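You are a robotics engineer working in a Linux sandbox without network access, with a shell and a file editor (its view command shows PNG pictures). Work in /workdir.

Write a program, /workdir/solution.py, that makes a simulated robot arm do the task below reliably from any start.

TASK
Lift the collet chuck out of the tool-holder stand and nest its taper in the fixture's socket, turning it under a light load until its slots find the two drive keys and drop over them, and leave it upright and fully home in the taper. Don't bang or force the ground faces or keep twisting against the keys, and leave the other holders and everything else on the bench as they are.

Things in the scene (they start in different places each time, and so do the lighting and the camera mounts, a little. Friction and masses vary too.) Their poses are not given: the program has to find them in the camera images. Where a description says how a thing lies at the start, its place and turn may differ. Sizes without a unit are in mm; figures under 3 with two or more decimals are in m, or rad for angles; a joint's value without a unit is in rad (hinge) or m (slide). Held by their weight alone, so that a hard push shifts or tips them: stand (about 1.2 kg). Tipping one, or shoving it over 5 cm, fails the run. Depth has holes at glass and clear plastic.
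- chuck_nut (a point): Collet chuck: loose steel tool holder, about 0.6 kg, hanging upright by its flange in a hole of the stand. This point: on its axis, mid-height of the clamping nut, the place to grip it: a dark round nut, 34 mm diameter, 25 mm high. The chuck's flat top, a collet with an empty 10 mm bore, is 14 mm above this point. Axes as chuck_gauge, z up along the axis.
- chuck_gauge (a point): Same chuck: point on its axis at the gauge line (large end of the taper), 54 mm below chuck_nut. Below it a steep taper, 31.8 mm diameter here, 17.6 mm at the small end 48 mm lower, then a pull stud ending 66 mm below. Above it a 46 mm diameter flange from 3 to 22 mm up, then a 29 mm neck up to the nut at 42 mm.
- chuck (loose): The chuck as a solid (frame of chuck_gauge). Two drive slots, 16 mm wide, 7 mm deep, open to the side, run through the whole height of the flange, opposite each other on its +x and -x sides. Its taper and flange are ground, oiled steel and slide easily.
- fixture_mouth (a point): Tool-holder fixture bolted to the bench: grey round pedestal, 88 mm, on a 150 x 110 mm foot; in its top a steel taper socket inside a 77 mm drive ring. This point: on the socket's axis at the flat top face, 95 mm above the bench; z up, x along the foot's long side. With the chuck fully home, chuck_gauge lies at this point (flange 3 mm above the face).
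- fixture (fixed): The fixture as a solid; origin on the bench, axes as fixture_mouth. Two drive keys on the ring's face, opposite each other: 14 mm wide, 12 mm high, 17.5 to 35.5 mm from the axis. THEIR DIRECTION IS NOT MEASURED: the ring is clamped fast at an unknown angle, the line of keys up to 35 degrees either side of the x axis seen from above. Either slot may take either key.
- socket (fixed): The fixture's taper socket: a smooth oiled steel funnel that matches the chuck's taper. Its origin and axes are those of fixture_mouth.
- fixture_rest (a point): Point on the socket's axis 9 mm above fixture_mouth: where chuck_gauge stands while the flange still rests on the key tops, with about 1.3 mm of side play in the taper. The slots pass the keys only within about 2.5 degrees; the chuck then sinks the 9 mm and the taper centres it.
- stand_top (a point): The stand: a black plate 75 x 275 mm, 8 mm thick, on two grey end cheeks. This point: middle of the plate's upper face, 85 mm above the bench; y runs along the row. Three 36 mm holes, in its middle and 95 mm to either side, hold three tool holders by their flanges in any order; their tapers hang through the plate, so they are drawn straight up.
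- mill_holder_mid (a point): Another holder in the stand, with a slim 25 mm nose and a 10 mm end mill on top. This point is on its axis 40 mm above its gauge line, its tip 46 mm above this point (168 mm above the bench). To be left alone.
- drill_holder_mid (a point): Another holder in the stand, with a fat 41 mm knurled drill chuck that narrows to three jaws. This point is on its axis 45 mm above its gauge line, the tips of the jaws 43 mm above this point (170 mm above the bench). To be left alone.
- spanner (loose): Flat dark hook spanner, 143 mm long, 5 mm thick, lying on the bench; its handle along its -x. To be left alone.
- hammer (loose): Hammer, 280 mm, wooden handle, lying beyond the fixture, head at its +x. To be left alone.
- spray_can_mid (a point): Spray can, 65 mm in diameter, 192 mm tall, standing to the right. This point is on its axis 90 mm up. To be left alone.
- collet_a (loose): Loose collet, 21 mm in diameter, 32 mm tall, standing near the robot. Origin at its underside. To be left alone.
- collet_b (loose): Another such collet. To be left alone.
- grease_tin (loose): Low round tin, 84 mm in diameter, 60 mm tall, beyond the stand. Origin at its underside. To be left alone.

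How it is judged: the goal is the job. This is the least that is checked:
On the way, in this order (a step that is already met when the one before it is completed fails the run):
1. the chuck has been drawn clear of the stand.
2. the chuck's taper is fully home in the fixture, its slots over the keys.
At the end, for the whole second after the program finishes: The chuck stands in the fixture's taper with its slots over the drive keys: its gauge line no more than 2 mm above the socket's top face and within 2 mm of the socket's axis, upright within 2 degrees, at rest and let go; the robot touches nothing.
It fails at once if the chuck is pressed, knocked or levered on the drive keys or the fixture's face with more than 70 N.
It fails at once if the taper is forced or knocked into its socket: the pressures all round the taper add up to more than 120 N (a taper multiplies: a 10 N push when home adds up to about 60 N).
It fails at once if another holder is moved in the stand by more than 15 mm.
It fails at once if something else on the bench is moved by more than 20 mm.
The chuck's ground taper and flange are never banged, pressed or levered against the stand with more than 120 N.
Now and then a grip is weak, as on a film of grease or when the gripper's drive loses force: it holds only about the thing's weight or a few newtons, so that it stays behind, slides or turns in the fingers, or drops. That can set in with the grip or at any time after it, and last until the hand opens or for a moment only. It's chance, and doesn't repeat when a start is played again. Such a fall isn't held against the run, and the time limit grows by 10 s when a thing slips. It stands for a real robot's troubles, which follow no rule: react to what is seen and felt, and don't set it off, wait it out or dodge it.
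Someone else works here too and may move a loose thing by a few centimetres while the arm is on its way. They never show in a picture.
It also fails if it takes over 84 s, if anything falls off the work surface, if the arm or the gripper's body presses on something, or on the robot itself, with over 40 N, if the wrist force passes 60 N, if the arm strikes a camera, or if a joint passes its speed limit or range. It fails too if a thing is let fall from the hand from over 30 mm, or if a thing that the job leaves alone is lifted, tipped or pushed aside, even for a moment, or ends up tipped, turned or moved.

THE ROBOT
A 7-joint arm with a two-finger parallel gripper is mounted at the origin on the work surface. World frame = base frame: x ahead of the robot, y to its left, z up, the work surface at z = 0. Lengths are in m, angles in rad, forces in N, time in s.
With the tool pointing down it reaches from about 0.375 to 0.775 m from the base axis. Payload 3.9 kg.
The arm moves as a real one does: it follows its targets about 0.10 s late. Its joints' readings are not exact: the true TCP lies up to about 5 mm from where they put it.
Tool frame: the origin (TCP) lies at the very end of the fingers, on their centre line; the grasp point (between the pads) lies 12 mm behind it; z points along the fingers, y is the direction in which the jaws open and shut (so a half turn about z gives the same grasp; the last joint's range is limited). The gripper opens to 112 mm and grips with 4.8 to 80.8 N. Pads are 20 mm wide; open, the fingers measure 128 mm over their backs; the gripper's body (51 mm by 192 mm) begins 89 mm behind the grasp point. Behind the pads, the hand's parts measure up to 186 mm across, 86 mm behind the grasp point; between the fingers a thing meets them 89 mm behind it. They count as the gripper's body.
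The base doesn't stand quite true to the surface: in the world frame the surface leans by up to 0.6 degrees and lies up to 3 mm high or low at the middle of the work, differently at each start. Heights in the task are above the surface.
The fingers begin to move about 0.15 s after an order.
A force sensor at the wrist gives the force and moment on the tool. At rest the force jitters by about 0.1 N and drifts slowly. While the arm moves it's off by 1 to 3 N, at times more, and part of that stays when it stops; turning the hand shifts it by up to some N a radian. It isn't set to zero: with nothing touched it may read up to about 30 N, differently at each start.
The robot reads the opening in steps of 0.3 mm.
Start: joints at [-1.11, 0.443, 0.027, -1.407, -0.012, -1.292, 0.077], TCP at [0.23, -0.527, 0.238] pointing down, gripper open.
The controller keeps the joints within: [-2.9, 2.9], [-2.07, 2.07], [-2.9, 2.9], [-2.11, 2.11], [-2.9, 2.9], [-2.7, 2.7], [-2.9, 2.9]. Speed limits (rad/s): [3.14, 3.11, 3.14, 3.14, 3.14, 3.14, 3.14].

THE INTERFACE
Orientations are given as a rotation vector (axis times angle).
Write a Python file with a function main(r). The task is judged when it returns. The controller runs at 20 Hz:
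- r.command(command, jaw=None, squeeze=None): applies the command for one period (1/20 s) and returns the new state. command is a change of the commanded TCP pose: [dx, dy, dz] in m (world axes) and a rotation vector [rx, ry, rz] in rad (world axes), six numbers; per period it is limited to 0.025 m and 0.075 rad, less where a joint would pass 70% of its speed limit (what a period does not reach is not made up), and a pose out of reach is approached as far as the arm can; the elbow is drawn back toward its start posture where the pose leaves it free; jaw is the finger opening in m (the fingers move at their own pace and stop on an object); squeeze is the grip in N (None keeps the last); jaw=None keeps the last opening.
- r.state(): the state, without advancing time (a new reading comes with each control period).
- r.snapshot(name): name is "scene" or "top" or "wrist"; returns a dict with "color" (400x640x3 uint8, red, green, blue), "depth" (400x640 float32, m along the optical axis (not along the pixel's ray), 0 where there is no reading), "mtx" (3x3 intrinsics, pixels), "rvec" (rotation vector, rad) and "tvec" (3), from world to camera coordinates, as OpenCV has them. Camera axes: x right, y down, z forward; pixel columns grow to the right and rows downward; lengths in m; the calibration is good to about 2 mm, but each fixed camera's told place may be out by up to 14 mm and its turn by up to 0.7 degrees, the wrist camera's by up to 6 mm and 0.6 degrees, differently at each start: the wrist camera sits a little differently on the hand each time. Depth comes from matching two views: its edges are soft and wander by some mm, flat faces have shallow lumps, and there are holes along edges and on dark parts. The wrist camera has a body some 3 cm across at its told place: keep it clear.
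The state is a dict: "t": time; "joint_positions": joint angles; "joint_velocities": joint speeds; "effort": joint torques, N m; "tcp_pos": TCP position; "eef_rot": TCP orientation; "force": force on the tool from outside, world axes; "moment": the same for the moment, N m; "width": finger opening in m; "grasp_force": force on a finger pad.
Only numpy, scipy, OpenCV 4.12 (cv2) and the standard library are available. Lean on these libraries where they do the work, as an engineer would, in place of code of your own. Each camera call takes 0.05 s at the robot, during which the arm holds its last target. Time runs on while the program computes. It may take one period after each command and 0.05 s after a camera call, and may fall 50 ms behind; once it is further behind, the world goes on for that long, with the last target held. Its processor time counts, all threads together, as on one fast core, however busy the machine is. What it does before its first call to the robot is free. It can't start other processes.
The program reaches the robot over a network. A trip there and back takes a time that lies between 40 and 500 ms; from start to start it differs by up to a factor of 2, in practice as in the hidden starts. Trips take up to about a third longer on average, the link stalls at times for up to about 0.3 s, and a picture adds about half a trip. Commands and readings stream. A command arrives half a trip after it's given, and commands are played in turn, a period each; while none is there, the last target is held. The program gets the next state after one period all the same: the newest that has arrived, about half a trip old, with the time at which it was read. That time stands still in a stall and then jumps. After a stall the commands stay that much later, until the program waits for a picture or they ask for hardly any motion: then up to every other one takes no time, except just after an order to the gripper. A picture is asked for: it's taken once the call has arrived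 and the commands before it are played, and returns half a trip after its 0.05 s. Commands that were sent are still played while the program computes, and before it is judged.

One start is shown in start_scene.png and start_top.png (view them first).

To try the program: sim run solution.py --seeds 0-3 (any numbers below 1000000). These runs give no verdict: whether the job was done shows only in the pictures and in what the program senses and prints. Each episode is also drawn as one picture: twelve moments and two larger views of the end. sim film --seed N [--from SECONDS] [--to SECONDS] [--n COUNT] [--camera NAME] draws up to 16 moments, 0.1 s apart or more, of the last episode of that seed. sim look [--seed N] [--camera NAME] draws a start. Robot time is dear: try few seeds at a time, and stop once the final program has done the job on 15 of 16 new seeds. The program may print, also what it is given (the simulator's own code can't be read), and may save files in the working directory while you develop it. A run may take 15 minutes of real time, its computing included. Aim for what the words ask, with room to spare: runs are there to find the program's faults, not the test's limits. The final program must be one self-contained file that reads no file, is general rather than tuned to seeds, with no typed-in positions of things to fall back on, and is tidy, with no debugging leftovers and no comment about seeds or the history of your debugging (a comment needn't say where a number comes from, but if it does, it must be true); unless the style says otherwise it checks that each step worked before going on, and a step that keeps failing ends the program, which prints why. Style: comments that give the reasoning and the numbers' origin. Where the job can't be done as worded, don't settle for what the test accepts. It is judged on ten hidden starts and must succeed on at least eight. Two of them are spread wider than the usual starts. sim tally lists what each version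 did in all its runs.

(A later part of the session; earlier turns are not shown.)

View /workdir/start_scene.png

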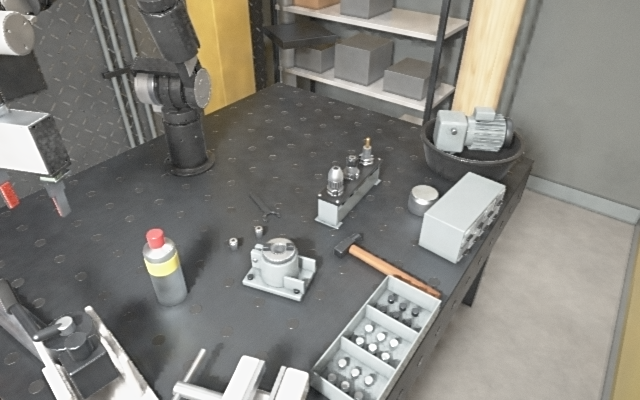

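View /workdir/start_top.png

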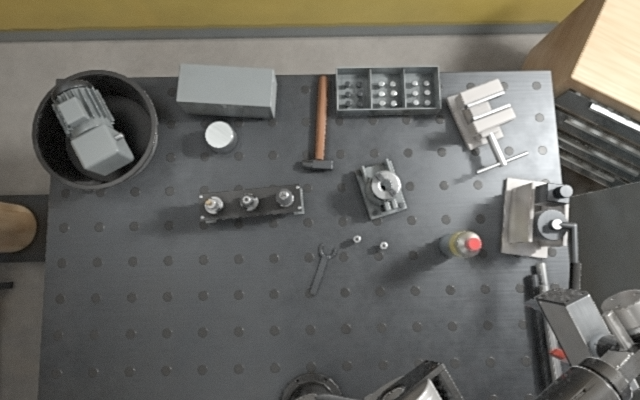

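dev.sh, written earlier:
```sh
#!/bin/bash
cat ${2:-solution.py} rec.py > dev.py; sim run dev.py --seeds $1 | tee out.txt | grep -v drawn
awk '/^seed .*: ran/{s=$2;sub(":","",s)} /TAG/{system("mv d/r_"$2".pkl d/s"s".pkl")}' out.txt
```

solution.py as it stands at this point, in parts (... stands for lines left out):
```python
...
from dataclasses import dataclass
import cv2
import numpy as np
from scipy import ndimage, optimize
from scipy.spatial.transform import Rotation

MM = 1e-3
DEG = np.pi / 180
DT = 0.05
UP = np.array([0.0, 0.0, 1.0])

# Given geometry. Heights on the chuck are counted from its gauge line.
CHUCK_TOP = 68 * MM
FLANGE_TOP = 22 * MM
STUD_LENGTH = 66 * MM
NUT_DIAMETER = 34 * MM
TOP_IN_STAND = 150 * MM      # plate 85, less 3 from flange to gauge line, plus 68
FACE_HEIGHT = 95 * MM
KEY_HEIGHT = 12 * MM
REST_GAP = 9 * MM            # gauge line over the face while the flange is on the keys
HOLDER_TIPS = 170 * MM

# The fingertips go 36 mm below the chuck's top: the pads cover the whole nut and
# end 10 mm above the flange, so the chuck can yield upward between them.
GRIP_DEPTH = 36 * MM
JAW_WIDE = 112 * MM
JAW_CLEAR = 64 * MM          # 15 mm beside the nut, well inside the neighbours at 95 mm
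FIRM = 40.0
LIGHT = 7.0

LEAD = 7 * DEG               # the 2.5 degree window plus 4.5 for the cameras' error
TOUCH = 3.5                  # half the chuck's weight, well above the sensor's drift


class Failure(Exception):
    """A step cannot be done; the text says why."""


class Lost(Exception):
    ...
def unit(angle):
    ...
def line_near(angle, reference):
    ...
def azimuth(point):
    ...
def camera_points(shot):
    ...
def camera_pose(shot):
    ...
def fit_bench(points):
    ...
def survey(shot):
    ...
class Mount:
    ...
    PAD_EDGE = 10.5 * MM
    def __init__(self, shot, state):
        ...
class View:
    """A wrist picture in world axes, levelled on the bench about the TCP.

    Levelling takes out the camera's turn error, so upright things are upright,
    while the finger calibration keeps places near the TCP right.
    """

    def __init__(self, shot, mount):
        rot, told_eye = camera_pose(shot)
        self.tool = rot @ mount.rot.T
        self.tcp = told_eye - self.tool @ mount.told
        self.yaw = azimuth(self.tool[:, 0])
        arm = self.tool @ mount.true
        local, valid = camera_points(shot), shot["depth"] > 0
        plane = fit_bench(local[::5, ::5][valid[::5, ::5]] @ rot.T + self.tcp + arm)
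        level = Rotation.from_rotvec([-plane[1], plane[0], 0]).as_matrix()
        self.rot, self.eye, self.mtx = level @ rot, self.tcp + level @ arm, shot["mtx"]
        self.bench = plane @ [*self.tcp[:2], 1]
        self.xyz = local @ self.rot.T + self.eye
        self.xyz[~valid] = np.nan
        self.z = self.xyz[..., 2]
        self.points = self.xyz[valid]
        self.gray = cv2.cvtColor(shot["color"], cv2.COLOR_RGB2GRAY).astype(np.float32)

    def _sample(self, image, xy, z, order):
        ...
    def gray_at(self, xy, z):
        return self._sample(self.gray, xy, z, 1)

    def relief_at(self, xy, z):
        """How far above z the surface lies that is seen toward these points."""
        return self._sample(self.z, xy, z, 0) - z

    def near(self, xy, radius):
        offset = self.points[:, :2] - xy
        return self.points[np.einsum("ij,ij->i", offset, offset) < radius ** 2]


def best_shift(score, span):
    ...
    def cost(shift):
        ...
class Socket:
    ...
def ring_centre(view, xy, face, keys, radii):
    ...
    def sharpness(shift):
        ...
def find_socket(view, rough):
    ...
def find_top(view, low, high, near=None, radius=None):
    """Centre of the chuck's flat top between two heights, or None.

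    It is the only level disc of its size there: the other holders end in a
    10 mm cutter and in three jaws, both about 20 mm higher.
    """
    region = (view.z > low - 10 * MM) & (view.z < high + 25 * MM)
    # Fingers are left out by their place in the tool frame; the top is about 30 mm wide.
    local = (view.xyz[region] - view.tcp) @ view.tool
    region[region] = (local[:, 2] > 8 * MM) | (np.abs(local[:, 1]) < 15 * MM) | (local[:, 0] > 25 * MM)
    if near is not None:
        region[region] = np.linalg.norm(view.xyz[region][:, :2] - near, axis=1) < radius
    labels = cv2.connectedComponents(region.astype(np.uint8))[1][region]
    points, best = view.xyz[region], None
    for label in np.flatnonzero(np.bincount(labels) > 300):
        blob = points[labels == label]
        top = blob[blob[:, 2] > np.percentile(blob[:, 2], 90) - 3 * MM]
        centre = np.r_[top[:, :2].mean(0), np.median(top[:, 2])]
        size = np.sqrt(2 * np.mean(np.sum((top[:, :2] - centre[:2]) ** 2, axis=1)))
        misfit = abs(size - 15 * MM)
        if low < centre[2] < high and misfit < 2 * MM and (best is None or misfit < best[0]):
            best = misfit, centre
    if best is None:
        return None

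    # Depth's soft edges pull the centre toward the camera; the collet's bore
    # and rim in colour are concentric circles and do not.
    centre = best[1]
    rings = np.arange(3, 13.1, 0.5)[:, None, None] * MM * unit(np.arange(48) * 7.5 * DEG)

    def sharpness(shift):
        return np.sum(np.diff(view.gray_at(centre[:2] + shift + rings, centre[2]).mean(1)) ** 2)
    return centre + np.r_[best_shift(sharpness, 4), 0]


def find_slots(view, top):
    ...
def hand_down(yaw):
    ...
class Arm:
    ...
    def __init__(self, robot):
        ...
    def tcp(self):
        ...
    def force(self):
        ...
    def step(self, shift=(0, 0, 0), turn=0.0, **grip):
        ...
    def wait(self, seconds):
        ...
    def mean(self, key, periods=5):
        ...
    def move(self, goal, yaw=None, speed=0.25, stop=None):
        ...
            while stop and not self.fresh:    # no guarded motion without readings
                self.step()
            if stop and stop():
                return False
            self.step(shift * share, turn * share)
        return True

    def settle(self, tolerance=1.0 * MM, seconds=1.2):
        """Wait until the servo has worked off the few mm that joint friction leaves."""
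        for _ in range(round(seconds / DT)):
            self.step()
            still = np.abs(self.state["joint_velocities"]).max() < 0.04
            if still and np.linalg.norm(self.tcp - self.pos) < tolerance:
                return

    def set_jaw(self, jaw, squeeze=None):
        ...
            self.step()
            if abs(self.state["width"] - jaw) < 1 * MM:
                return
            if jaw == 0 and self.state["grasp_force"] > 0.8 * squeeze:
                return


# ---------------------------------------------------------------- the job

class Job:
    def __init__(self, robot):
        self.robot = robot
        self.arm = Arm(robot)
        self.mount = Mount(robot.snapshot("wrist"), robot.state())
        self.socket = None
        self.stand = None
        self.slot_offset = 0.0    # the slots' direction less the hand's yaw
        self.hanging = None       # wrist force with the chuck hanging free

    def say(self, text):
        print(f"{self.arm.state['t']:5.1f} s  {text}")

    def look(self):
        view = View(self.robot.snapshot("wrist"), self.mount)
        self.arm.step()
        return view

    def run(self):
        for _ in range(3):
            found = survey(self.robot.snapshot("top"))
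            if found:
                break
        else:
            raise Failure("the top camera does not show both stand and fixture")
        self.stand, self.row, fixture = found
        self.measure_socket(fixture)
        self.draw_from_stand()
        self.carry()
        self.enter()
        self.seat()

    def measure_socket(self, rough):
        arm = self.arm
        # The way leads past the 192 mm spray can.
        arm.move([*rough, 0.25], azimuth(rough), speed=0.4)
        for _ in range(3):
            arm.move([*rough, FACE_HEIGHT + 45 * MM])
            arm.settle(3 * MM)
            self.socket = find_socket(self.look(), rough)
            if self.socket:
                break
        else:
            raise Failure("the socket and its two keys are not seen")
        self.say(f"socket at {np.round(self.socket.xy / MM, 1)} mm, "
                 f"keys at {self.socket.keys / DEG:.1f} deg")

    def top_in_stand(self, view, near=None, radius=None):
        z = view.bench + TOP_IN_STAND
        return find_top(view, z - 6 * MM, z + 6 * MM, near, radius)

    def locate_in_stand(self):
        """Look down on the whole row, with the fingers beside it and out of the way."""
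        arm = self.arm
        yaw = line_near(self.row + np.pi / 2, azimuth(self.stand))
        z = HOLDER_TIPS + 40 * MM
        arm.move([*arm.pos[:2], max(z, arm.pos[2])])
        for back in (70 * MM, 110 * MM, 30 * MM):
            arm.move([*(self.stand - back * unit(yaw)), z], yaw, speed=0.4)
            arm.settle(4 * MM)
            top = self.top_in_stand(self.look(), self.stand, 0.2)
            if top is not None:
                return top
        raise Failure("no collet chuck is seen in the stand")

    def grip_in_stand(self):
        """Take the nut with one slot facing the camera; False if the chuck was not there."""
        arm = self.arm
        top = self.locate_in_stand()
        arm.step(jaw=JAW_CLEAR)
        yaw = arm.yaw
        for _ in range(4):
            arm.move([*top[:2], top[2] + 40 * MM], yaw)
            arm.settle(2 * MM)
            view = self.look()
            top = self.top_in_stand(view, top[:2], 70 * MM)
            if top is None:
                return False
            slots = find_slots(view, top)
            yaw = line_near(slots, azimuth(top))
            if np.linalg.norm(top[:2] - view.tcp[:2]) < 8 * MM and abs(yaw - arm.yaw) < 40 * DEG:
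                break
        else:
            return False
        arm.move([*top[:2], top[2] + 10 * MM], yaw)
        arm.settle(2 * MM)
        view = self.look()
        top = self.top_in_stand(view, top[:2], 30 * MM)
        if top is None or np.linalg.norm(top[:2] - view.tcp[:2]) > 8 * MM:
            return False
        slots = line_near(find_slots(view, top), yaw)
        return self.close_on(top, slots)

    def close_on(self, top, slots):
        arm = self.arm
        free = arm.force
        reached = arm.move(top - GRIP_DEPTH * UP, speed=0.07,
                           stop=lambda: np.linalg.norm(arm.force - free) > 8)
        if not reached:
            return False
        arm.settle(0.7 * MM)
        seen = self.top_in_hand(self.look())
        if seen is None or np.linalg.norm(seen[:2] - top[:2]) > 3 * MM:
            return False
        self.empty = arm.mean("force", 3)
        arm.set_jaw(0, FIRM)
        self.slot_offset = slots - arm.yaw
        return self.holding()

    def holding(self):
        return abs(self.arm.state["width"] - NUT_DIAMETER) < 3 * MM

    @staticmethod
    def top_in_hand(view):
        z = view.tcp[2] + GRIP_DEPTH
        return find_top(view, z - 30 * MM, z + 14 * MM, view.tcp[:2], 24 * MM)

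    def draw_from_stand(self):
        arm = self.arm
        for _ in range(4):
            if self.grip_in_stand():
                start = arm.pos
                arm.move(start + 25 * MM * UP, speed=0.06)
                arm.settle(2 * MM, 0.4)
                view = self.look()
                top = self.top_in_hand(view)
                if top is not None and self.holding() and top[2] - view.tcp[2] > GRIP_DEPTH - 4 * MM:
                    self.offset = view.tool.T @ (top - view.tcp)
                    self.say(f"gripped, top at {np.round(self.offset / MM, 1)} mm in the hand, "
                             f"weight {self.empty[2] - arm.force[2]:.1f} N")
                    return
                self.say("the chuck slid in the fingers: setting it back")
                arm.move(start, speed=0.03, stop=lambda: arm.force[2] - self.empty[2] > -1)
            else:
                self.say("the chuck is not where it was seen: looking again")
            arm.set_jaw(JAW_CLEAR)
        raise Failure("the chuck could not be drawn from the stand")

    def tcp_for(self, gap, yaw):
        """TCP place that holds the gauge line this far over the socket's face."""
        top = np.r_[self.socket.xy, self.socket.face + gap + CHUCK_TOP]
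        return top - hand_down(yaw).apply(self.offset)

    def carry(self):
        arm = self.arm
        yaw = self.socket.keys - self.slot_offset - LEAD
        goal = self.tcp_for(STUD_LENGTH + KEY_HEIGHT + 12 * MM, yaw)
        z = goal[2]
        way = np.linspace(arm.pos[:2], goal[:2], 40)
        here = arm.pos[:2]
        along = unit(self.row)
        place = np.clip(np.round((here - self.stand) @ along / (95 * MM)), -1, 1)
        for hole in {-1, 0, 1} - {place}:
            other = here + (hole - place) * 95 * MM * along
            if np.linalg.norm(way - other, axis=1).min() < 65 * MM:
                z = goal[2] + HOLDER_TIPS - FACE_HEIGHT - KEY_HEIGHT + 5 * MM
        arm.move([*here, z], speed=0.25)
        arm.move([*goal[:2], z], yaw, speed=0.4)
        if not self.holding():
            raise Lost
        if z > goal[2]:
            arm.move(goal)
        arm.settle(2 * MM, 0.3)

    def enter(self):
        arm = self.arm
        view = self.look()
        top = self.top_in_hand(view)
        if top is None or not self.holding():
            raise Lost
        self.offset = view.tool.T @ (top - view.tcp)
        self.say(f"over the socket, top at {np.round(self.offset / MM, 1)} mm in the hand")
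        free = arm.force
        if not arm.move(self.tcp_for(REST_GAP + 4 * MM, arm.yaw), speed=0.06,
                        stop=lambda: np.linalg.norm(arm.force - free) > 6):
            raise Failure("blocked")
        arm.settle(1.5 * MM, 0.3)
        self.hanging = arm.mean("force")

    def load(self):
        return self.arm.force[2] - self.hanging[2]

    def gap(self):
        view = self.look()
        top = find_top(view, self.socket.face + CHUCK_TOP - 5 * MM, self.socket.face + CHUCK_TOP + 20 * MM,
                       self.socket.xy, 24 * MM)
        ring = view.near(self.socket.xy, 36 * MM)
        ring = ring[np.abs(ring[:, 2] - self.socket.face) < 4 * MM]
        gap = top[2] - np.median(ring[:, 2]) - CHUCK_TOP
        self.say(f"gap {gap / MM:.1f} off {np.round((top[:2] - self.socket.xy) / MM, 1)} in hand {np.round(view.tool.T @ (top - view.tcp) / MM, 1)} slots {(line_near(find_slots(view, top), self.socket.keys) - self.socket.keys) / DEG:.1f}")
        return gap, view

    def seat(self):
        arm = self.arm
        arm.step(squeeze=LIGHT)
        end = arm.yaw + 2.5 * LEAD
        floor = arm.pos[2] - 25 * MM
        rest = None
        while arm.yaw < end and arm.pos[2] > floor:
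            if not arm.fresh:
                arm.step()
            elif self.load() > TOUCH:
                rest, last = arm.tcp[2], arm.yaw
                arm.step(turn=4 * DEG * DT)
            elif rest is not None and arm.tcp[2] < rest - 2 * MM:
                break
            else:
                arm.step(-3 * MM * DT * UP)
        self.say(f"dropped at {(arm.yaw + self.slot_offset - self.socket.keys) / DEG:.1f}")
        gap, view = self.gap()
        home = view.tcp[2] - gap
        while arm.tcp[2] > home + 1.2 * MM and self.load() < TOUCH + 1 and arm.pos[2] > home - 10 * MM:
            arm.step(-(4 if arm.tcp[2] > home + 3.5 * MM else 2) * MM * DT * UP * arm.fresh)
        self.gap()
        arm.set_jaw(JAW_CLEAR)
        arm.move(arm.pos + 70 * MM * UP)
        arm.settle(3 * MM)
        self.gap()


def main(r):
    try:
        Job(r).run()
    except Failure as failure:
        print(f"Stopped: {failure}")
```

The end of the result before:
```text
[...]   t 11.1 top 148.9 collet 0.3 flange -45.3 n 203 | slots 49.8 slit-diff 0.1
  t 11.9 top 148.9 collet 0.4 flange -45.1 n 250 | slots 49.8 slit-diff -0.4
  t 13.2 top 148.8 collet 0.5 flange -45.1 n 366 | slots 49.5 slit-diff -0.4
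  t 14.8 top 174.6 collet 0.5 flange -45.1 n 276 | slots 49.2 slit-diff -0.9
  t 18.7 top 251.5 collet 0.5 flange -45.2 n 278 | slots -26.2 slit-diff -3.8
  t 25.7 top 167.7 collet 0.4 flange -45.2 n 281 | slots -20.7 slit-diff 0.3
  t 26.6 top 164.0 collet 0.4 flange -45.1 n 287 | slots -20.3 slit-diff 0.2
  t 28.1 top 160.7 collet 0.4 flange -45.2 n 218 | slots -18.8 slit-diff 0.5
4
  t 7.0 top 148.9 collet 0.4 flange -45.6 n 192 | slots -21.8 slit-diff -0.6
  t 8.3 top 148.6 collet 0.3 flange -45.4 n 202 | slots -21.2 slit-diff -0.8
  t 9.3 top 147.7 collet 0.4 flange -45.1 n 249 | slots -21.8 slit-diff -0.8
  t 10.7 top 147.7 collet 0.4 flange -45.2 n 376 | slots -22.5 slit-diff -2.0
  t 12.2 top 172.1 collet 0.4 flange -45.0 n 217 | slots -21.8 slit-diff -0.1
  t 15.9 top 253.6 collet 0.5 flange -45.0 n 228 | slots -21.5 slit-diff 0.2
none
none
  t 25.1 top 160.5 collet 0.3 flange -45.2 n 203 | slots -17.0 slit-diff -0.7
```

```bash
cd /workdir; python3 - <<'E'
s=open('solution.py').read()
head=s[:s.index('# ---------------------------------------------------------------- the job')]
def rep(a,b):
    global head
    assert a in head,a
    head=head.replace(a,b)
rep("CHUCK_TOP = 68 * MM\n","CHUCK_TOP = 67 * MM          # given 68; soft depth edges make the small top read 1 mm low\n")
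rep("TOP_IN_STAND = 150 * MM      # plate 85, less 3 from flange to gauge line, plus 68","TOP_IN_STAND = 82 * MM + CHUCK_TOP    # the flange, 3 mm up, lies on the plate at 85 mm")
rep("LEAD = 7 * DEG               # the 2.5 degree window plus 4.5 for the cameras' error","LEAD = 9 * DEG               # clear of the 2.5 degree window even if the camera is 4 degrees out")
rep("def __init__(self, shot, mount):\n        rot, told_eye = camera_pose(shot)","def __init__(self, shot, mount, jaw):\n        self.jaw = jaw\n        rot, told_eye = camera_pose(shot)")
rep("""    # Fingers are left out by their place in the tool frame; the top is about 30 mm wide.
    local = (view.xyz[region] - view.tcp) @ view.tool
    region[region] = (local[:, 2] > 8 * MM) | (np.abs(local[:, 1]) < 15 * MM) | (local[:, 0] > 25 * MM)
""","""    region[region] = ~view.on_fingers(view.xyz[region])
""")
rep("""    def near(self, xy, radius):""","""    def in_hand(self, points):
        return (points - self.tcp) @ self.tool

    def on_fingers(self, points):
        x, y, z = self.in_hand(points).T
        return (z < 8 * MM) & (np.abs(y) > self.jaw / 2 - 1.5 * MM) & (x < 25 * MM)

    def near(self, xy, radius):""")
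job='''# ---------------------------------------------------------------- the job

class Job:
    def __init__(self, robot):
        self.robot = robot
        self.arm = Arm(robot)
        self.mount = Mount(robot.snapshot("wrist"), robot.state())
        self.stand = self.row = self.socket = None
        self.neighbours = None    # the other holders' points, relative to the chuck
        self.offset = None        # the chuck's top in the tool frame
        self.slot_offset = 0.0    # the slots' direction less the hand's yaw
        self.empty = None         # wrist force with nothing in the hand
        self.hanging = None       # wrist force with the chuck hanging free

    def say(self, text):
        print(f"{self.arm.state['t']:5.1f} s  {text}")

    def look(self):
        shot = self.robot.snapshot("wrist")
        self.arm.step()
        return View(shot, self.mount, self.arm.state["width"])

    def run(self):
        self.measure_socket(self.find_things())
        for _ in range(3):
            try:
                self.draw_from_stand()
                self.carry()
                self.enter()
            except Lost:
                self.say("the chuck has slipped from the fingers")
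                if self.find_again() == "stand":
                    continue
                self.seat(held=False)
            else:
                self.seat(held=True)
            return
        raise Failure("the chuck keeps slipping back into the stand")

    # ---- finding things

    def find_things(self):
        for _ in range(3):
            found = survey(self.robot.snapshot("top"))
            if found:
                self.stand, self.row, fixture = found
                return fixture
        raise Failure("the top camera does not show both stand and fixture")

    def measure_socket(self, rough):
        """Measured from where the hand will later work, so the joints' errors cancel."""
        arm = self.arm
        arm.move([*rough, 0.25], azimuth(rough), speed=0.4)    # above the 192 mm spray can
        for height in (45 * MM, 60 * MM, 35 * MM):
            arm.move([*rough, FACE_HEIGHT + height])
            arm.settle(3 * MM)
            self.socket = find_socket(self.look(), rough)
            if self.socket:
                self.say(f"socket at {np.round(self.socket.xy / MM, 1)} mm, "
                         f"keys at {self.socket.keys / DEG:.1f} deg")
                return
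        raise Failure("the socket and its two keys are not seen")

    @staticmethod
    def top_in_stand(view, near, radius):
        z = view.bench + TOP_IN_STAND
        return find_top(view, z - 6 * MM, z + 6 * MM, near, radius)

    @staticmethod
    def top_in_hand(view):
        z = view.tcp[2] + GRIP_DEPTH
        return find_top(view, z - 30 * MM, z + 14 * MM, view.tcp[:2], 26 * MM)

    def top_in_socket(self, view):
        z = self.socket.face + CHUCK_TOP
        return find_top(view, z - 6 * MM, z + REST_GAP + 8 * MM, self.socket.xy, 30 * MM)

    def gap(self, top):
        """Height of the gauge line over the socket's face."""
        return top[2] - CHUCK_TOP - self.socket.face

    def locate_in_stand(self):
        """Look down on the whole row, with the fingers beside it; the chuck's top or None."""
        arm = self.arm
        yaw = line_near(self.row + np.pi / 2, azimuth(self.stand))
        z = HOLDER_TIPS + 40 * MM
        arm.rise_to(z)
        for back in (70 * MM, 110 * MM):
            arm.move([*(self.stand - back * unit(yaw)), z], yaw, speed=0.4)
            arm.settle(4 * MM)
            view = self.look()
            top = self.top_in_stand(view, self.stand, 0.2)
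            if top is not None:
                p = view.near(top[:2], 0.22) - top
                beside = (np.abs(p[:, :2] @ unit(yaw)) < 45 * MM) & (np.hypot(*p.T[:2]) > 50 * MM)
                self.neighbours = p[beside & (np.abs(p[:, 2]) < 25 * MM)][::5, :2]
                return top
        return None

    def find_again(self):
        """After a slip: is the chuck in the socket or back in the stand?"""
        arm = self.arm
        arm.set_jaw(JAW_CLEAR)
        arm.rise_to(HOLDER_TIPS + 40 * MM)
        arm.move([*self.socket.xy, arm.pos[2]], self.socket.keys)
        arm.settle(3 * MM)
        if self.top_in_socket(self.look()) is not None:
            return "socket"
        if self.locate_in_stand() is not None:
            return "stand"
        raise Failure("the chuck has fallen and is in neither the stand nor the socket")

    # ---- out of the stand

    def holding(self):
        return abs(self.arm.state["width"] - NUT_DIAMETER) < 3 * MM

    def measure_hold(self):
        """Where the chuck sits in the fingers now; raises Lost if it does not."""
        view = self.look()
        top = self.top_in_hand(view)
        if top is None or not self.holding():
            raise Lost
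        self.offset = view.in_hand(top)
        return view, top

    def close_on(self, top, slots, squeeze):
        """Lower the open fingers round the nut, look once more and close them."""
        arm = self.arm
        free = arm.force
        if not arm.move(top - GRIP_DEPTH * UP, speed=0.07,
                        stop=lambda: np.linalg.norm(arm.force - free) > 8):
            return False
        arm.settle(0.7 * MM)
        seen = self.top_in_hand(self.look())
        if seen is None or np.linalg.norm(seen[:2] - top[:2]) > 3 * MM:
            return False
        self.empty = arm.mean("force", 3)
        arm.set_jaw(0, squeeze)
        self.slot_offset = slots - arm.yaw
        return self.holding()

    def grip_in_stand(self, top):
        """Take the nut with one slot facing the camera.

        The chuck is seen anew at each height, as someone may move the stand.
        """
        arm = self.arm
        arm.step(jaw=JAW_CLEAR)
        yaw = arm.yaw
        for height in (40 * MM, 10 * MM):
            for _ in range(3):
                arm.move(top + height * UP, yaw)
                arm.settle(2 * MM)
                view = self.look()
                top = self.top_in_stand(view, top[:2], 80 * MM)
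                if top is None:
                    return False
                slots = find_slots(view, top)
                yaw = line_near(slots, azimuth(top))
                if np.linalg.norm(top[:2] - view.tcp[:2]) < 8 * MM:
                    break
                height = 40 * MM
                arm.rise_to(top[2] + height)
            else:
                return False
        return self.close_on(top, line_near(slots, arm.yaw), FIRM)

    def draw_from_stand(self):
        """Grip, and lift 25 mm: with the taper still in its hole a slip does no harm."""
        arm, top = self.arm, None
        for _ in range(4):
            if top is None:
                top = self.locate_in_stand()
            if top is None:
                raise Failure("no collet chuck is seen in the stand")
            if not self.grip_in_stand(top):
                self.say("the chuck is not where it was seen: looking again")
                arm.set_jaw(JAW_CLEAR)
                top = None
                continue
            start = arm.pos
            arm.move(start + 25 * MM * UP, speed=0.06)
            arm.settle(2 * MM, 0.4)
            view = self.look()
            seen = self.top_in_hand(view)
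            if seen is not None and self.holding() and seen[2] - view.tcp[2] > GRIP_DEPTH - 4 * MM:
                self.offset = view.in_hand(seen)
                self.say(f"chuck lifted, weight {self.empty[2] - arm.force[2]:.1f} N")
                return
            self.say("the chuck slid in the fingers: setting it back to grip anew")
            if seen is not None:
                lifted = seen[2] - view.bench - TOP_IN_STAND
                arm.move(arm.pos - max(lifted - 1 * MM, 0) * UP, speed=0.03)
                arm.settle(seconds=0.4)
            arm.set_jaw(JAW_CLEAR)
            arm.rise_to(top[2] + 40 * MM)
        raise Failure("the chuck could not be drawn from the stand")

    # ---- over to the socket

    def tcp_for(self, gap, yaw):
        """TCP place that holds the chuck on the socket's axis, this far above home."""
        top = np.r_[self.socket.xy, self.socket.face + gap + CHUCK_TOP]
        return top - hand_down(yaw).apply(self.offset)

    def carry(self):
        arm = self.arm
        yaw = self.socket.keys - self.slot_offset - LEAD
        goal = self.tcp_for(STUD_LENGTH + KEY_HEIGHT + 12 * MM, yaw)
        z = goal[2]
        # Flange radius 23 mm plus room: go over the other holders if they are in the way.
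        way = np.linspace([0, 0], goal[:2] - arm.pos[:2], 40)
        if (np.linalg.norm(way[:, None] - self.neighbours, axis=2).min(0) < 50 * MM).sum() > 3:
            z += HOLDER_TIPS + 5 * MM - FACE_HEIGHT - KEY_HEIGHT

        def empty():
            return not self.holding()
        if not (arm.move([*arm.pos[:2], z], stop=empty)
                and arm.move([*goal[:2], z], yaw, speed=0.4, stop=empty)
                and (z == goal[2] or arm.move(goal, stop=empty))):
            raise Lost
        arm.settle(2 * MM, 0.3)

    def enter(self):
        """Lower the taper into the socket until the flange is 3 mm above the keys."""
        arm = self.arm
        for _ in range(3):
            self.measure_hold()
            self.say(f"in hand {np.round(self.offset / MM, 1)}")
            free, start = arm.force, arm.pos
            reached = arm.move(self.tcp_for(REST_GAP + 3 * MM, arm.yaw), speed=0.06,
                               stop=lambda: np.linalg.norm(arm.force - free) > 8 or not self.holding())
            if not self.holding():
                raise Lost
            if reached:
                arm.settle(1.5 * MM, 0.3)
                return
            arm.move(arm.pos + 5 * MM * UP)
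            if self.gap(self.measure_hold()[1]) < REST_GAP + 12 * MM:
                return
            self.say("the taper met something on its way in: lifting it to try again")
            arm.move(start)
            arm.settle()
        raise Failure("the taper does not enter the socket")

    # ---- over the keys

    def load(self):
        """What the fixture carries of the chuck's weight and the hand's push."""
        return self.arm.force[2] - self.hanging[2]

    def feel_for_keys(self, sweep):
        """Turn while the flange bears on the keys, sink while it does not.

        Joint friction makes the arm's push uneven, so the grip is loosened: the
        nut then slides before load or twist grow large. The turn of 4 deg/s
        overruns by 2 degrees at the link's worst, less than the slots' play.
        """
        arm = self.arm
        twist = arm.state["moment"][2]
        arm.step(squeeze=LIGHT)
        end, floor, rest = arm.yaw + sweep, arm.pos[2] - 25 * MM, None
        engaged = self.tcp_for(REST_GAP - 3.5 * MM, arm.yaw)[2]
        while (end - arm.yaw) * sweep > 0 and arm.pos[2] > floor and self.holding():
            if not arm.fresh:
                arm.step()
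            elif arm.tcp[2] < engaged:
                return
            elif self.load() > TOUCH:
                if (twist - arm.state["moment"][2]) * np.sign(sweep) > MAX_TWIST:
                    return
                arm.step(turn=np.sign(sweep) * 4 * DEG * DT)
            else:
                arm.step(-3 * MM * DT * UP)

    def lower(self, home, twist):
        """Sink to within 1 mm or so of home, yielding to any twist from the keys.

        The hand must not push the chuck home, as the taper multiplies sixfold:
        the chuck's own weight does the last bit when the fingers open.
        """
        arm, idle = self.arm, 0
        for _ in range(round(6 / DT)):
            if arm.tcp[2] < home + 1.2 * MM or self.load() > TOUCH + 1.5 or not self.holding():
                return
            excess = arm.state["moment"][2] - twist
            turn = np.sign(excess) * 2.5 * DEG * (abs(excess) > 0.04)
            if arm.pos[2] > home + 0.4 * MM:
                speed = 3 * MM
            else:    # the arm lags its target: give it time before asking for more
                idle += 1
                speed = 1.5 * MM * (idle > 0.6 / DT)
            arm.step(-speed * DT * UP * arm.fresh, turn * DT * arm.fresh)

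    def turn_in(self, sweep):
        """One try, from just above the keys, at getting the slots over them."""
        arm = self.arm
        twist = arm.mean("moment", 2)[2]
        start = arm.yaw
        self.feel_for_keys(sweep)
        view = self.look()
        top = self.top_in_socket(view)
        if top is not None and self.gap(top) < REST_GAP - 2 * MM:
            self.say(f"the slots dropped over the keys after {(arm.yaw - start) / DEG:.1f} deg, gap {self.gap(top) / MM:.1f}")
            self.lower(view.tcp[2] - self.gap(top), twist)
            self.say(f"release at {(self.gap(top) + arm.tcp[2] - view.tcp[2]) / MM:.1f} load {self.load():.1f}")

    def let_go(self):
        """Open, rise clear and look: the view and the chuck's top in it."""
        arm = self.arm
        arm.set_jaw(JAW_CLEAR)
        for height in (15 * MM, 35 * MM):
            arm.rise_to(self.socket.face + CHUCK_TOP + REST_GAP + height)
            arm.settle(3 * MM)
            view = self.look()
            top = self.top_in_socket(view)
            if top is not None:
                return view, top
        raise Failure("the chuck is not seen in the socket")

    def is_home(self, top):
        """Tilted by 2 degrees, the top would lie 2.4 mm off the axis."""
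        off_axis = np.linalg.norm(top[:2] - self.socket.xy)
        self.say(f"gauge line {self.gap(top) / MM:+.1f} mm above the face, "
                 f"top {off_axis / MM:.1f} mm off the axis")
        return self.gap(top) < 1.5 * MM and off_axis < 2.4 * MM

    def take_again(self, view, top, lead):
        """Grip the chuck where it rests, ease it off the keys and turn it short of the fit."""
        arm = self.arm
        slots = line_near(find_slots(view, top), self.socket.keys)
        # Half the turn is made before gripping, which keeps the wrist far from its limits.
        arm.move(top + 10 * MM * UP, slots)
        arm.settle(2 * MM)
        if not self.close_on(top, slots, FIRM):
            return False
        arm.move(arm.pos + 4 * MM * UP, speed=0.02)
        try:
            self.measure_hold()
        except Lost:
            return False
        yaw = self.socket.keys - self.slot_offset - lead
        arm.move(self.tcp_for(REST_GAP + 3 * MM, yaw), yaw, speed=0.02)
        arm.settle()
        return True

    def seat(self, held):
        # Later tries start further out, and from either side.
        for lead in LEAD * np.array([1, 1, -1.5, 2]):
            if not held:
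                view, top = self.let_go()
                if self.is_home(top):
                    break
                if not self.take_again(view, top, lead):
                    continue
            self.hanging = self.arm.mean("force", 4)
            self.turn_in(2 * lead)
            held = False
        else:
            if not self.is_home(self.let_go()[1]):
                raise Failure("the slots did not drop over the keys")
        self.say("done: the chuck is home and let go")


def main(r):
    try:
        Job(r).run()
    except Failure as failure:
        print(f"Stopped: {failure}")
'''
rep('''    def settle(self''','''    def rise_to(self, z):
        if z > self.pos[2]:
            self.move([*self.pos[:2], z])

    def settle(self''')
rep("TOUCH = 3.5 ","MAX_TWIST = 0.12             # N m; sliding on the key tops takes about 0.04\nTOUCH = 3.5 ")
job=job.replace("        # Half the turn is made before gripping, which keeps the wrist far from its limits.\n","").replace("pos[2] - 25 * MM, None","pos[2] - 25 * MM").replace("end, floor, rest =","end, floor =")
open('solution.py','w').write(head+job)
E
./dev.sh 5-12
```

```text
seed 5: ran (24.97 s)
  peaks (forces smoothed over 0.04 s; joint_speed as a share of its limit): {'wrist_N': 7.99, 'joint_speed': 0.34}
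  printed:
      3.0 s  socket at [ 473.  -342.4] mm, keys at 29.5 deg
     12.2 s  chuck lifted, weight 6.5 N
     15.0 s  in hand [ -0.    0.1 -35.5]
     21.1 s  the slots dropped over the keys after 3.6 deg, gap 4.1
     22.2 s  release at 1.1 load -0.1
     23.6 s  gauge line -0.9 mm above the face, top 0.7 mm off the axis
     23.6 s  done: the chuck is home and let go
    TAG 70498
seed 6: ran (27.79 s)
  peaks (forces smoothed over 0.04 s; joint_speed as a share of its limit): {'wrist_N': 7.0, 'joint_speed': 0.29}
  printed:
      3.5 s  socket at [ 595.  -297.1] mm, keys at 25.4 deg
     14.3 s  chuck lifted, weight 6.0 N
     17.5 s  in hand [  0.7   0.5 -36.2]
     24.4 s  the slots dropped over the keys after 4.6 deg, gap 3.7
     25.0 s  release at 1.2 load 0.5
     26.4 s  gauge line -0.9 mm above the face, top 0.9 mm off the axis
     26.4 s  done: the chuck is home and let go
    TAG 83019
seed 7: ran (27.66 s)
  peaks (forces smoothed over 0.04 s; joint_speed as a share of its limit): {'wrist_N': 8.57, 'joint_speed': 0.28}
  printed:
      4.4 s  socket at [ 599.2 -136.8] mm, keys at 23.5 deg
     14.7 s  chuck lifted, weight 7.3 N
     17.1 s  in hand [  0.3   0.2 -35.6]
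     24.2 s  the slots dropped over the keys after 5.6 deg, gap 3.5
     24.8 s  release at 1.1 load 0.9
     26.3 s  gauge line -0.7 mm above the face, top 0.5 mm off the axis
     26.3 s  done: the chuck is home and let go
    TAG 76961
seed 8: ran (26.74 s)
  peaks (forces smoothed over 0.04 s; joint_speed as a share of its limit): {'wrist_N': 8.89, 'joint_speed': 0.24}
  printed:
      3.9 s  socket at [ 501.5 -249.5] mm, keys at -39.4 deg
     12.5 s  chuck lifted, weight 7.3 N
     16.2 s  in hand [ -0.3   0.7 -35.2]
     22.9 s  the slots dropped over the keys after 5.4 deg, gap 4.5
     23.9 s  release at 1.2 load 0.5
     25.4 s  gauge line -1.1 mm above the face, top 0.2 mm off the axis
     25.4 s  done: the chuck is home and let go
    TAG 78916
seed 9: ran (28.12 s)
  peaks (forces smoothed over 0.04 s; joint_speed as a share of its limit): {'wrist_N': 9.58, 'joint_speed': 0.42}
  printed:
      4.3 s  socket at [ 616.  -228.1] mm, keys at -7.8 deg
     13.8 s  chuck lifted, weight 5.1 N
     17.3 s  in hand [ -0.9   0.8 -36.6]
     24.8 s  the slots dropped over the keys after 9.0 deg, gap 2.7
     25.3 s  release at 1.1 load 1.0
     26.8 s  gauge line -0.6 mm above the face, top 0.7 mm off the axis
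     26.8 s  done: the chuck is home and let go
    TAG 96766
seed 10: ran (26.44 s)
  peaks (forces smoothed over 0.04 s; joint_speed as a share of its limit): {'wrist_N': 8.62, 'joint_speed': 0.24}
  printed:
      4.2 s  socket at [462.6 -84.7] mm, keys at -1.8 deg
     12.7 s  chuck lifted, weight 6.4 N
     16.2 s  in hand [ -0.3   0.5 -35.4]
     22.7 s  the slots dropped over the keys after 4.2 deg, gap 5.1
     23.7 s  release at 1.2 load 0.5
     25.1 s  gauge line -0.9 mm above the face, top 0.7 mm off the axis
     25.1 s  done: the chuck is home and let go
    TAG 56129
seed 11: ran (28.29 s)
  peaks (forces smoothed over 0.04 s; joint_speed as a share of its limit): {'wrist_N': 8.79, 'joint_speed': 0.3}
  printed:
      4.0 s  socket at [ 448.  -152.7] mm, keys at -41.1 deg
     13.8 s  chuck lifted, weight 7.8 N
     17.6 s  in hand [  1.    0.7 -35.7]
     24.4 s  the slots dropped over the keys after 5.2 deg, gap 4.3
     25.4 s  release at 1.1 load -0.2
     26.9 s  gauge line -1.1 mm above the face, top 0.4 mm off the axis
     26.9 s  done: the chuck is home and let go
    TAG 68133
seed 12: ran (25.17 s)
  peaks (forces smoothed over 0.04 s; joint_speed as a share of its limit): {'wrist_N': 7.03, 'joint_speed': 0.24}
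  printed:
      4.2 s  socket at [ 601.1 -195.1] mm, keys at -7.7 deg
     11.6 s  chuck lifted, weight 5.4 N
     15.1 s  in hand [  0.2   0.7 -35.4]
     21.4 s  the slots dropped over the keys after 3.8 deg, gap 4.3
     22.4 s  release at 1.2 load 0.8
     23.8 s  gauge line -0.8 mm above the face, top 0.5 mm off the axis
     23.8 s  done: the chuck is home and let go
    TAG 78846
8 run
```

```bash
cd /workdir; cat > scan.py <<'E'
import pickle,sys,numpy as np
for s in sys.argv[1:]:
    o=pickle.load(open('d/s%s.pkl'%s,'rb'));L=o['log'];sq=0;since=0;jaw=1;an=[];ph=[]
    for i,l in enumerate(L):
        k=l['k']
        if k.get('squeeze'):sq=k['squeeze'];since=l['t']
        if k.get('jaw') is not None:jaw=k['jaw'];since=l['t']
        if jaw==0 and l['t']-since>1.0 and abs(l['grasp_force']-sq)>.15*sq:an.append((round(l['t'],1),round(l['grasp_force'],1)))
        if jaw==0 and sq<10:ph.append(i)
    if not ph:print(s,'no light phase',an[:1],an[-1:]);continue
    F=np.array([L[i]['force'] for i in ph]);F-=F[0];M=np.array([L[i]['moment'][2] for i in ph]);M-=M[0]
    print(s,'Fz %.1f lat %.1f Mz %.2f..%.2f'%(F[:,2].max(),np.hypot(*F.T[:2]).max(),M.min(),M.max()),'max dt %.2f'%np.diff([l['t'] for l in L]).max(),'anom',an[:2],an[-1:])
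E
python3 scan.py 2 3 4 5 6 7 8 9 10 11 12; ls pics | tail -20; cp pics/$(ls -t pics | grep _9.png | head -1) v.png
```

View /workdir/v.png

```text
2 Fz 10.9 lat 3.3 Mz -0.04..0.13 max dt 0.23 anom [] []
3 Fz 7.0 lat 2.7 Mz -0.03..0.06 max dt 0.19 anom [] []
4 Fz 10.0 lat 3.6 Mz -0.04..0.10 max dt 0.37 anom [] []
5 Fz 12.2 lat 3.1 Mz -0.01..0.10 max dt 0.26 anom [] []
6 Fz 7.6 lat 2.1 Mz -0.02..0.10 max dt 0.49 anom [] []
7 Fz 15.1 lat 3.0 Mz -0.04..0.07 max dt 0.43 anom [] []
8 Fz 13.6 lat 2.2 Mz -0.01..0.14 max dt 0.20 anom [] []
9 Fz 14.5 lat 3.1 Mz -0.04..0.10 max dt 0.25 anom [] []
10 Fz 15.0 lat 2.5 Mz -0.02..0.15 max dt 0.19 anom [] []
11 Fz 8.8 lat 1.9 Mz -0.02..0.11 max dt 0.21 anom [] []
12 Fz 10.9 lat 3.9 Mz -0.05..0.07 max dt 0.19 anom [] []
film_12_2.png
film_12_3.png
film_12_4.png
film_20_10.png
film_20_11.png
film_20_12.png
film_20_5.png
film_20_6.png
film_20_7.png
film_20_8.png
film_20_9.png
film_7_0.png
film_7_1.png
film_7_2.png
film_9_0.png
film_9_1.png
```

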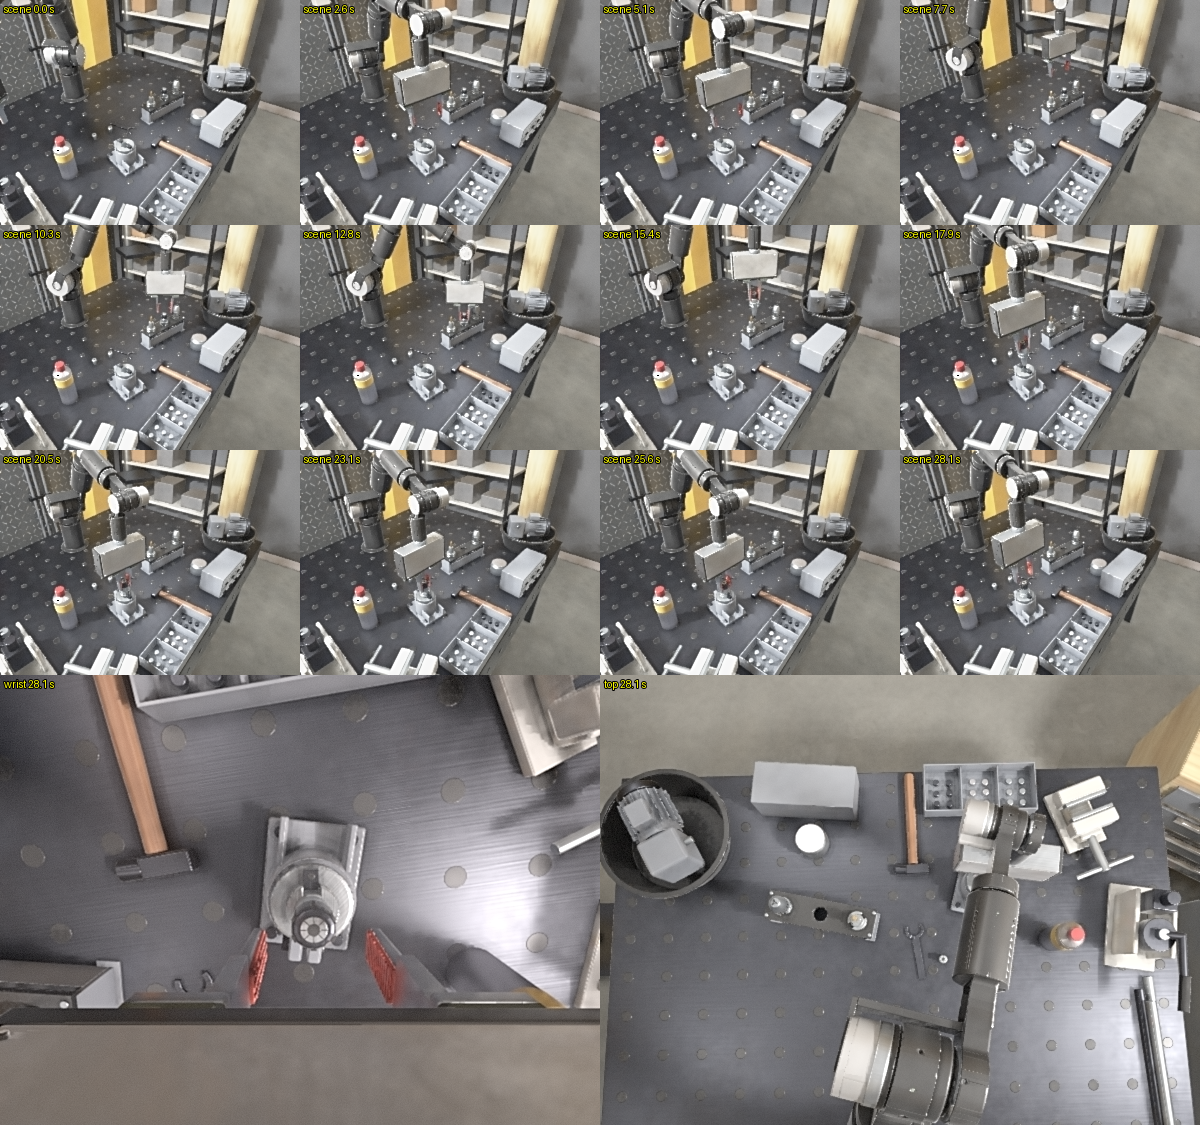

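```bash
cd /workdir; cat > fault.sh <<'E'
#!/bin/bash
# usage: fault.sh kind seeds
cp solution.py f.py; cat >> f.py <<P

KIND='$1'
_carry,_enter,_close,_move,_turn=Job.carry,Job.enter,Job.close_on,Arm.move,Job.feel_for_keys
_st={}
def _once(k):
    if k in _st:return False
    _st[k]=1;return True
def _drop_after(job,n,dur=8):
    arm=job.arm;orig=arm.step;c=[0]
    def step(*a,**k):
        c[0]+=1
        if c[0]==n:k['jaw']=.036;print('INJECT open',arm.state['t'],arm.pos)
        if c[0]==n+dur and arm.robot.log[-1] is not None and not any(l['k'].get('jaw') for l in arm.robot.log[-dur+1:]):k['jaw']=0.
        orig(*a,**k)
    arm.step=step
def carry(s):
    if KIND.startswith('ang') and _once('a'):s.slot_offset+=float(KIND[3:])*DEG
    if KIND.startswith('carry') and _once('c'):_drop_after(s,int(KIND[5:]))
    _carry(s)
def enter(s):
    if KIND.startswith('enter') and _once('e'):_drop_after(s,int(KIND[5:]))
    if KIND.startswith('off') and _once('o'):
        true=s.socket.xy;s.socket.xy=true+float(KIND[3:])*MM*unit(s.socket.keys+np.pi/2);_enter(s);s.socket.xy=true;return
    _enter(s)
def close_on(s,*a):
    ok=_close(s,*a)
    if KIND.startswith('lift') and _once('l'):_drop_after(s,int(KIND[4:]),2)
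    return ok
Job.carry,Job.enter,Job.close_on=carry,enter,close_on
P
echo "== $1"; ./dev.sh $2 f.py | grep -v -e TAG -e printed -e '^[0-9]* run'
E
chmod +x fault.sh; ./fault.sh ang16 13; ./fault.sh ang-12 14; ./fault.sh lift4 15; ./fault.sh enter14 16; ./fault.sh carry38 17; ./fault.sh off2 18; python3 scan.py 13 14 15 16 17 18
```

```text
== ang16
seed 13: ran (40.93 s)
  peaks (forces smoothed over 0.04 s; joint_speed as a share of its limit): {'wrist_N': 10.7, 'joint_speed': 0.28}
      4.0 s  socket at [ 493.7 -226. ] mm, keys at -0.1 deg
     13.1 s  chuck lifted, weight 5.2 N
     15.2 s  in hand [ -0.7   0.7 -36. ]
     25.4 s  gauge line +9.1 mm above the face, top 4.4 mm off the axis
     37.0 s  the slots dropped over the keys after 11.8 deg, gap 4.3
     37.9 s  release at 1.1 load -2.5
     39.4 s  gauge line -0.8 mm above the face, top 0.2 mm off the axis
     39.4 s  done: the chuck is home and let go
== ang-12
seed 14: ran (23.73 s)
  peaks (forces smoothed over 0.04 s; joint_speed as a share of its limit): {'wrist_N': 8.78, 'joint_speed': 0.18}
      3.8 s  socket at [ 484.1 -246. ] mm, keys at -22.5 deg
     11.8 s  chuck lifted, weight 7.6 N
     14.4 s  in hand [  1.4   0.6 -36.3]
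     20.0 s  the slots dropped over the keys after 0.0 deg, gap 5.0
     20.9 s  release at 1.3 load 7.8
     22.4 s  gauge line -1.1 mm above the face, top 0.5 mm off the axis
     22.4 s  done: the chuck is home and let go
== lift4
seed 15: ran (32.64 s)
  peaks (forces smoothed over 0.04 s; joint_speed as a share of its limit): {'wrist_N': 9.41, 'joint_speed': 0.29}
      3.2 s  socket at [ 552.1 -338.3] mm, keys at 12.7 deg
    INJECT open 12.05 [0.51258646 0.06782233 0.11612724]
     12.8 s  the chuck slid in the fingers: setting it back to grip anew
     19.2 s  chuck lifted, weight 7.1 N
     21.8 s  in hand [ -0.2   0.1 -35.3]
     27.4 s  the slots dropped over the keys after 6.2 deg, gap 5.2
     29.8 s  release at 1.1 load 1.5
     31.3 s  gauge line -0.8 mm above the face, top 0.5 mm off the axis
     31.3 s  done: the chuck is home and let go
== enter14
seed 16: stopped at 18.22 s: the force at the wrist passed 60 N (18.22 s)
  peaks (forces smoothed over 0.04 s; joint_speed as a share of its limit): {'wrist_N': 60.06, 'joint_speed': 0.29}
      3.9 s  socket at [ 514.2 -259.6] mm, keys at 8.2 deg
     13.3 s  chuck lifted, weight 6.5 N
     16.6 s  in hand [  0.1   0.7 -35.6]
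    INJECT open 17.25 [ 0.51398666 -0.25884535  0.20465966]
     18.0 s  the chuck has slipped from the fingers
== carry38
seed 17: ran (22.88 s)
  peaks (forces smoothed over 0.04 s; joint_speed as a share of its limit): {'wrist_N': 8.24, 'joint_speed': 0.55}
      3.8 s  socket at [ 492.5 -234.7] mm, keys at 26.6 deg
     13.2 s  chuck lifted, weight 6.6 N
    INJECT open 15.075 [0.51528719 0.03508142 0.28606878]
     15.9 s  the chuck has slipped from the fingers
    Stopped: the chuck has fallen and is in neither the stand nor the socket
== off2
seed 18: ran (27.54 s)
  peaks (forces smoothed over 0.04 s; joint_speed as a share of its limit): {'wrist_N': 8.76, 'joint_speed': 0.38}
      4.6 s  socket at [ 603.1 -133.3] mm, keys at -22.6 deg
     13.3 s  chuck lifted, weight 5.5 N
     15.5 s  in hand [ -0.3   0.4 -36.6]
     23.0 s  the slots dropped over the keys after 8.0 deg, gap 4.4
     24.8 s  release at 1.3 load 5.1
     26.2 s  gauge line -0.5 mm above the face, top 0.1 mm off the axis
     26.2 s  done: the chuck is home and let go
13 Fz 16.5 lat 6.1 Mz -0.15..0.02 max dt 0.43 anom [] []
14 Fz 7.7 lat 0.9 Mz -0.01..0.01 max dt 0.19 anom [] []
15 Fz 16.3 lat 2.9 Mz -0.06..0.05 max dt 0.19 anom [] []
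Traceback (most recent call last):
  File "/workdir/scan.py", line 3, in <module>
    o=pickle.load(open('d/s%s.pkl'%s,'rb'));L=o['log'];sq=0;since=0;jaw=1;an=[];ph=[]
                  ~~~~^^^^^^^^^^^^^^^^^^^^
FileNotFoundError: [Errno 2] No such file or directory: 'd/s16.pkl'
```

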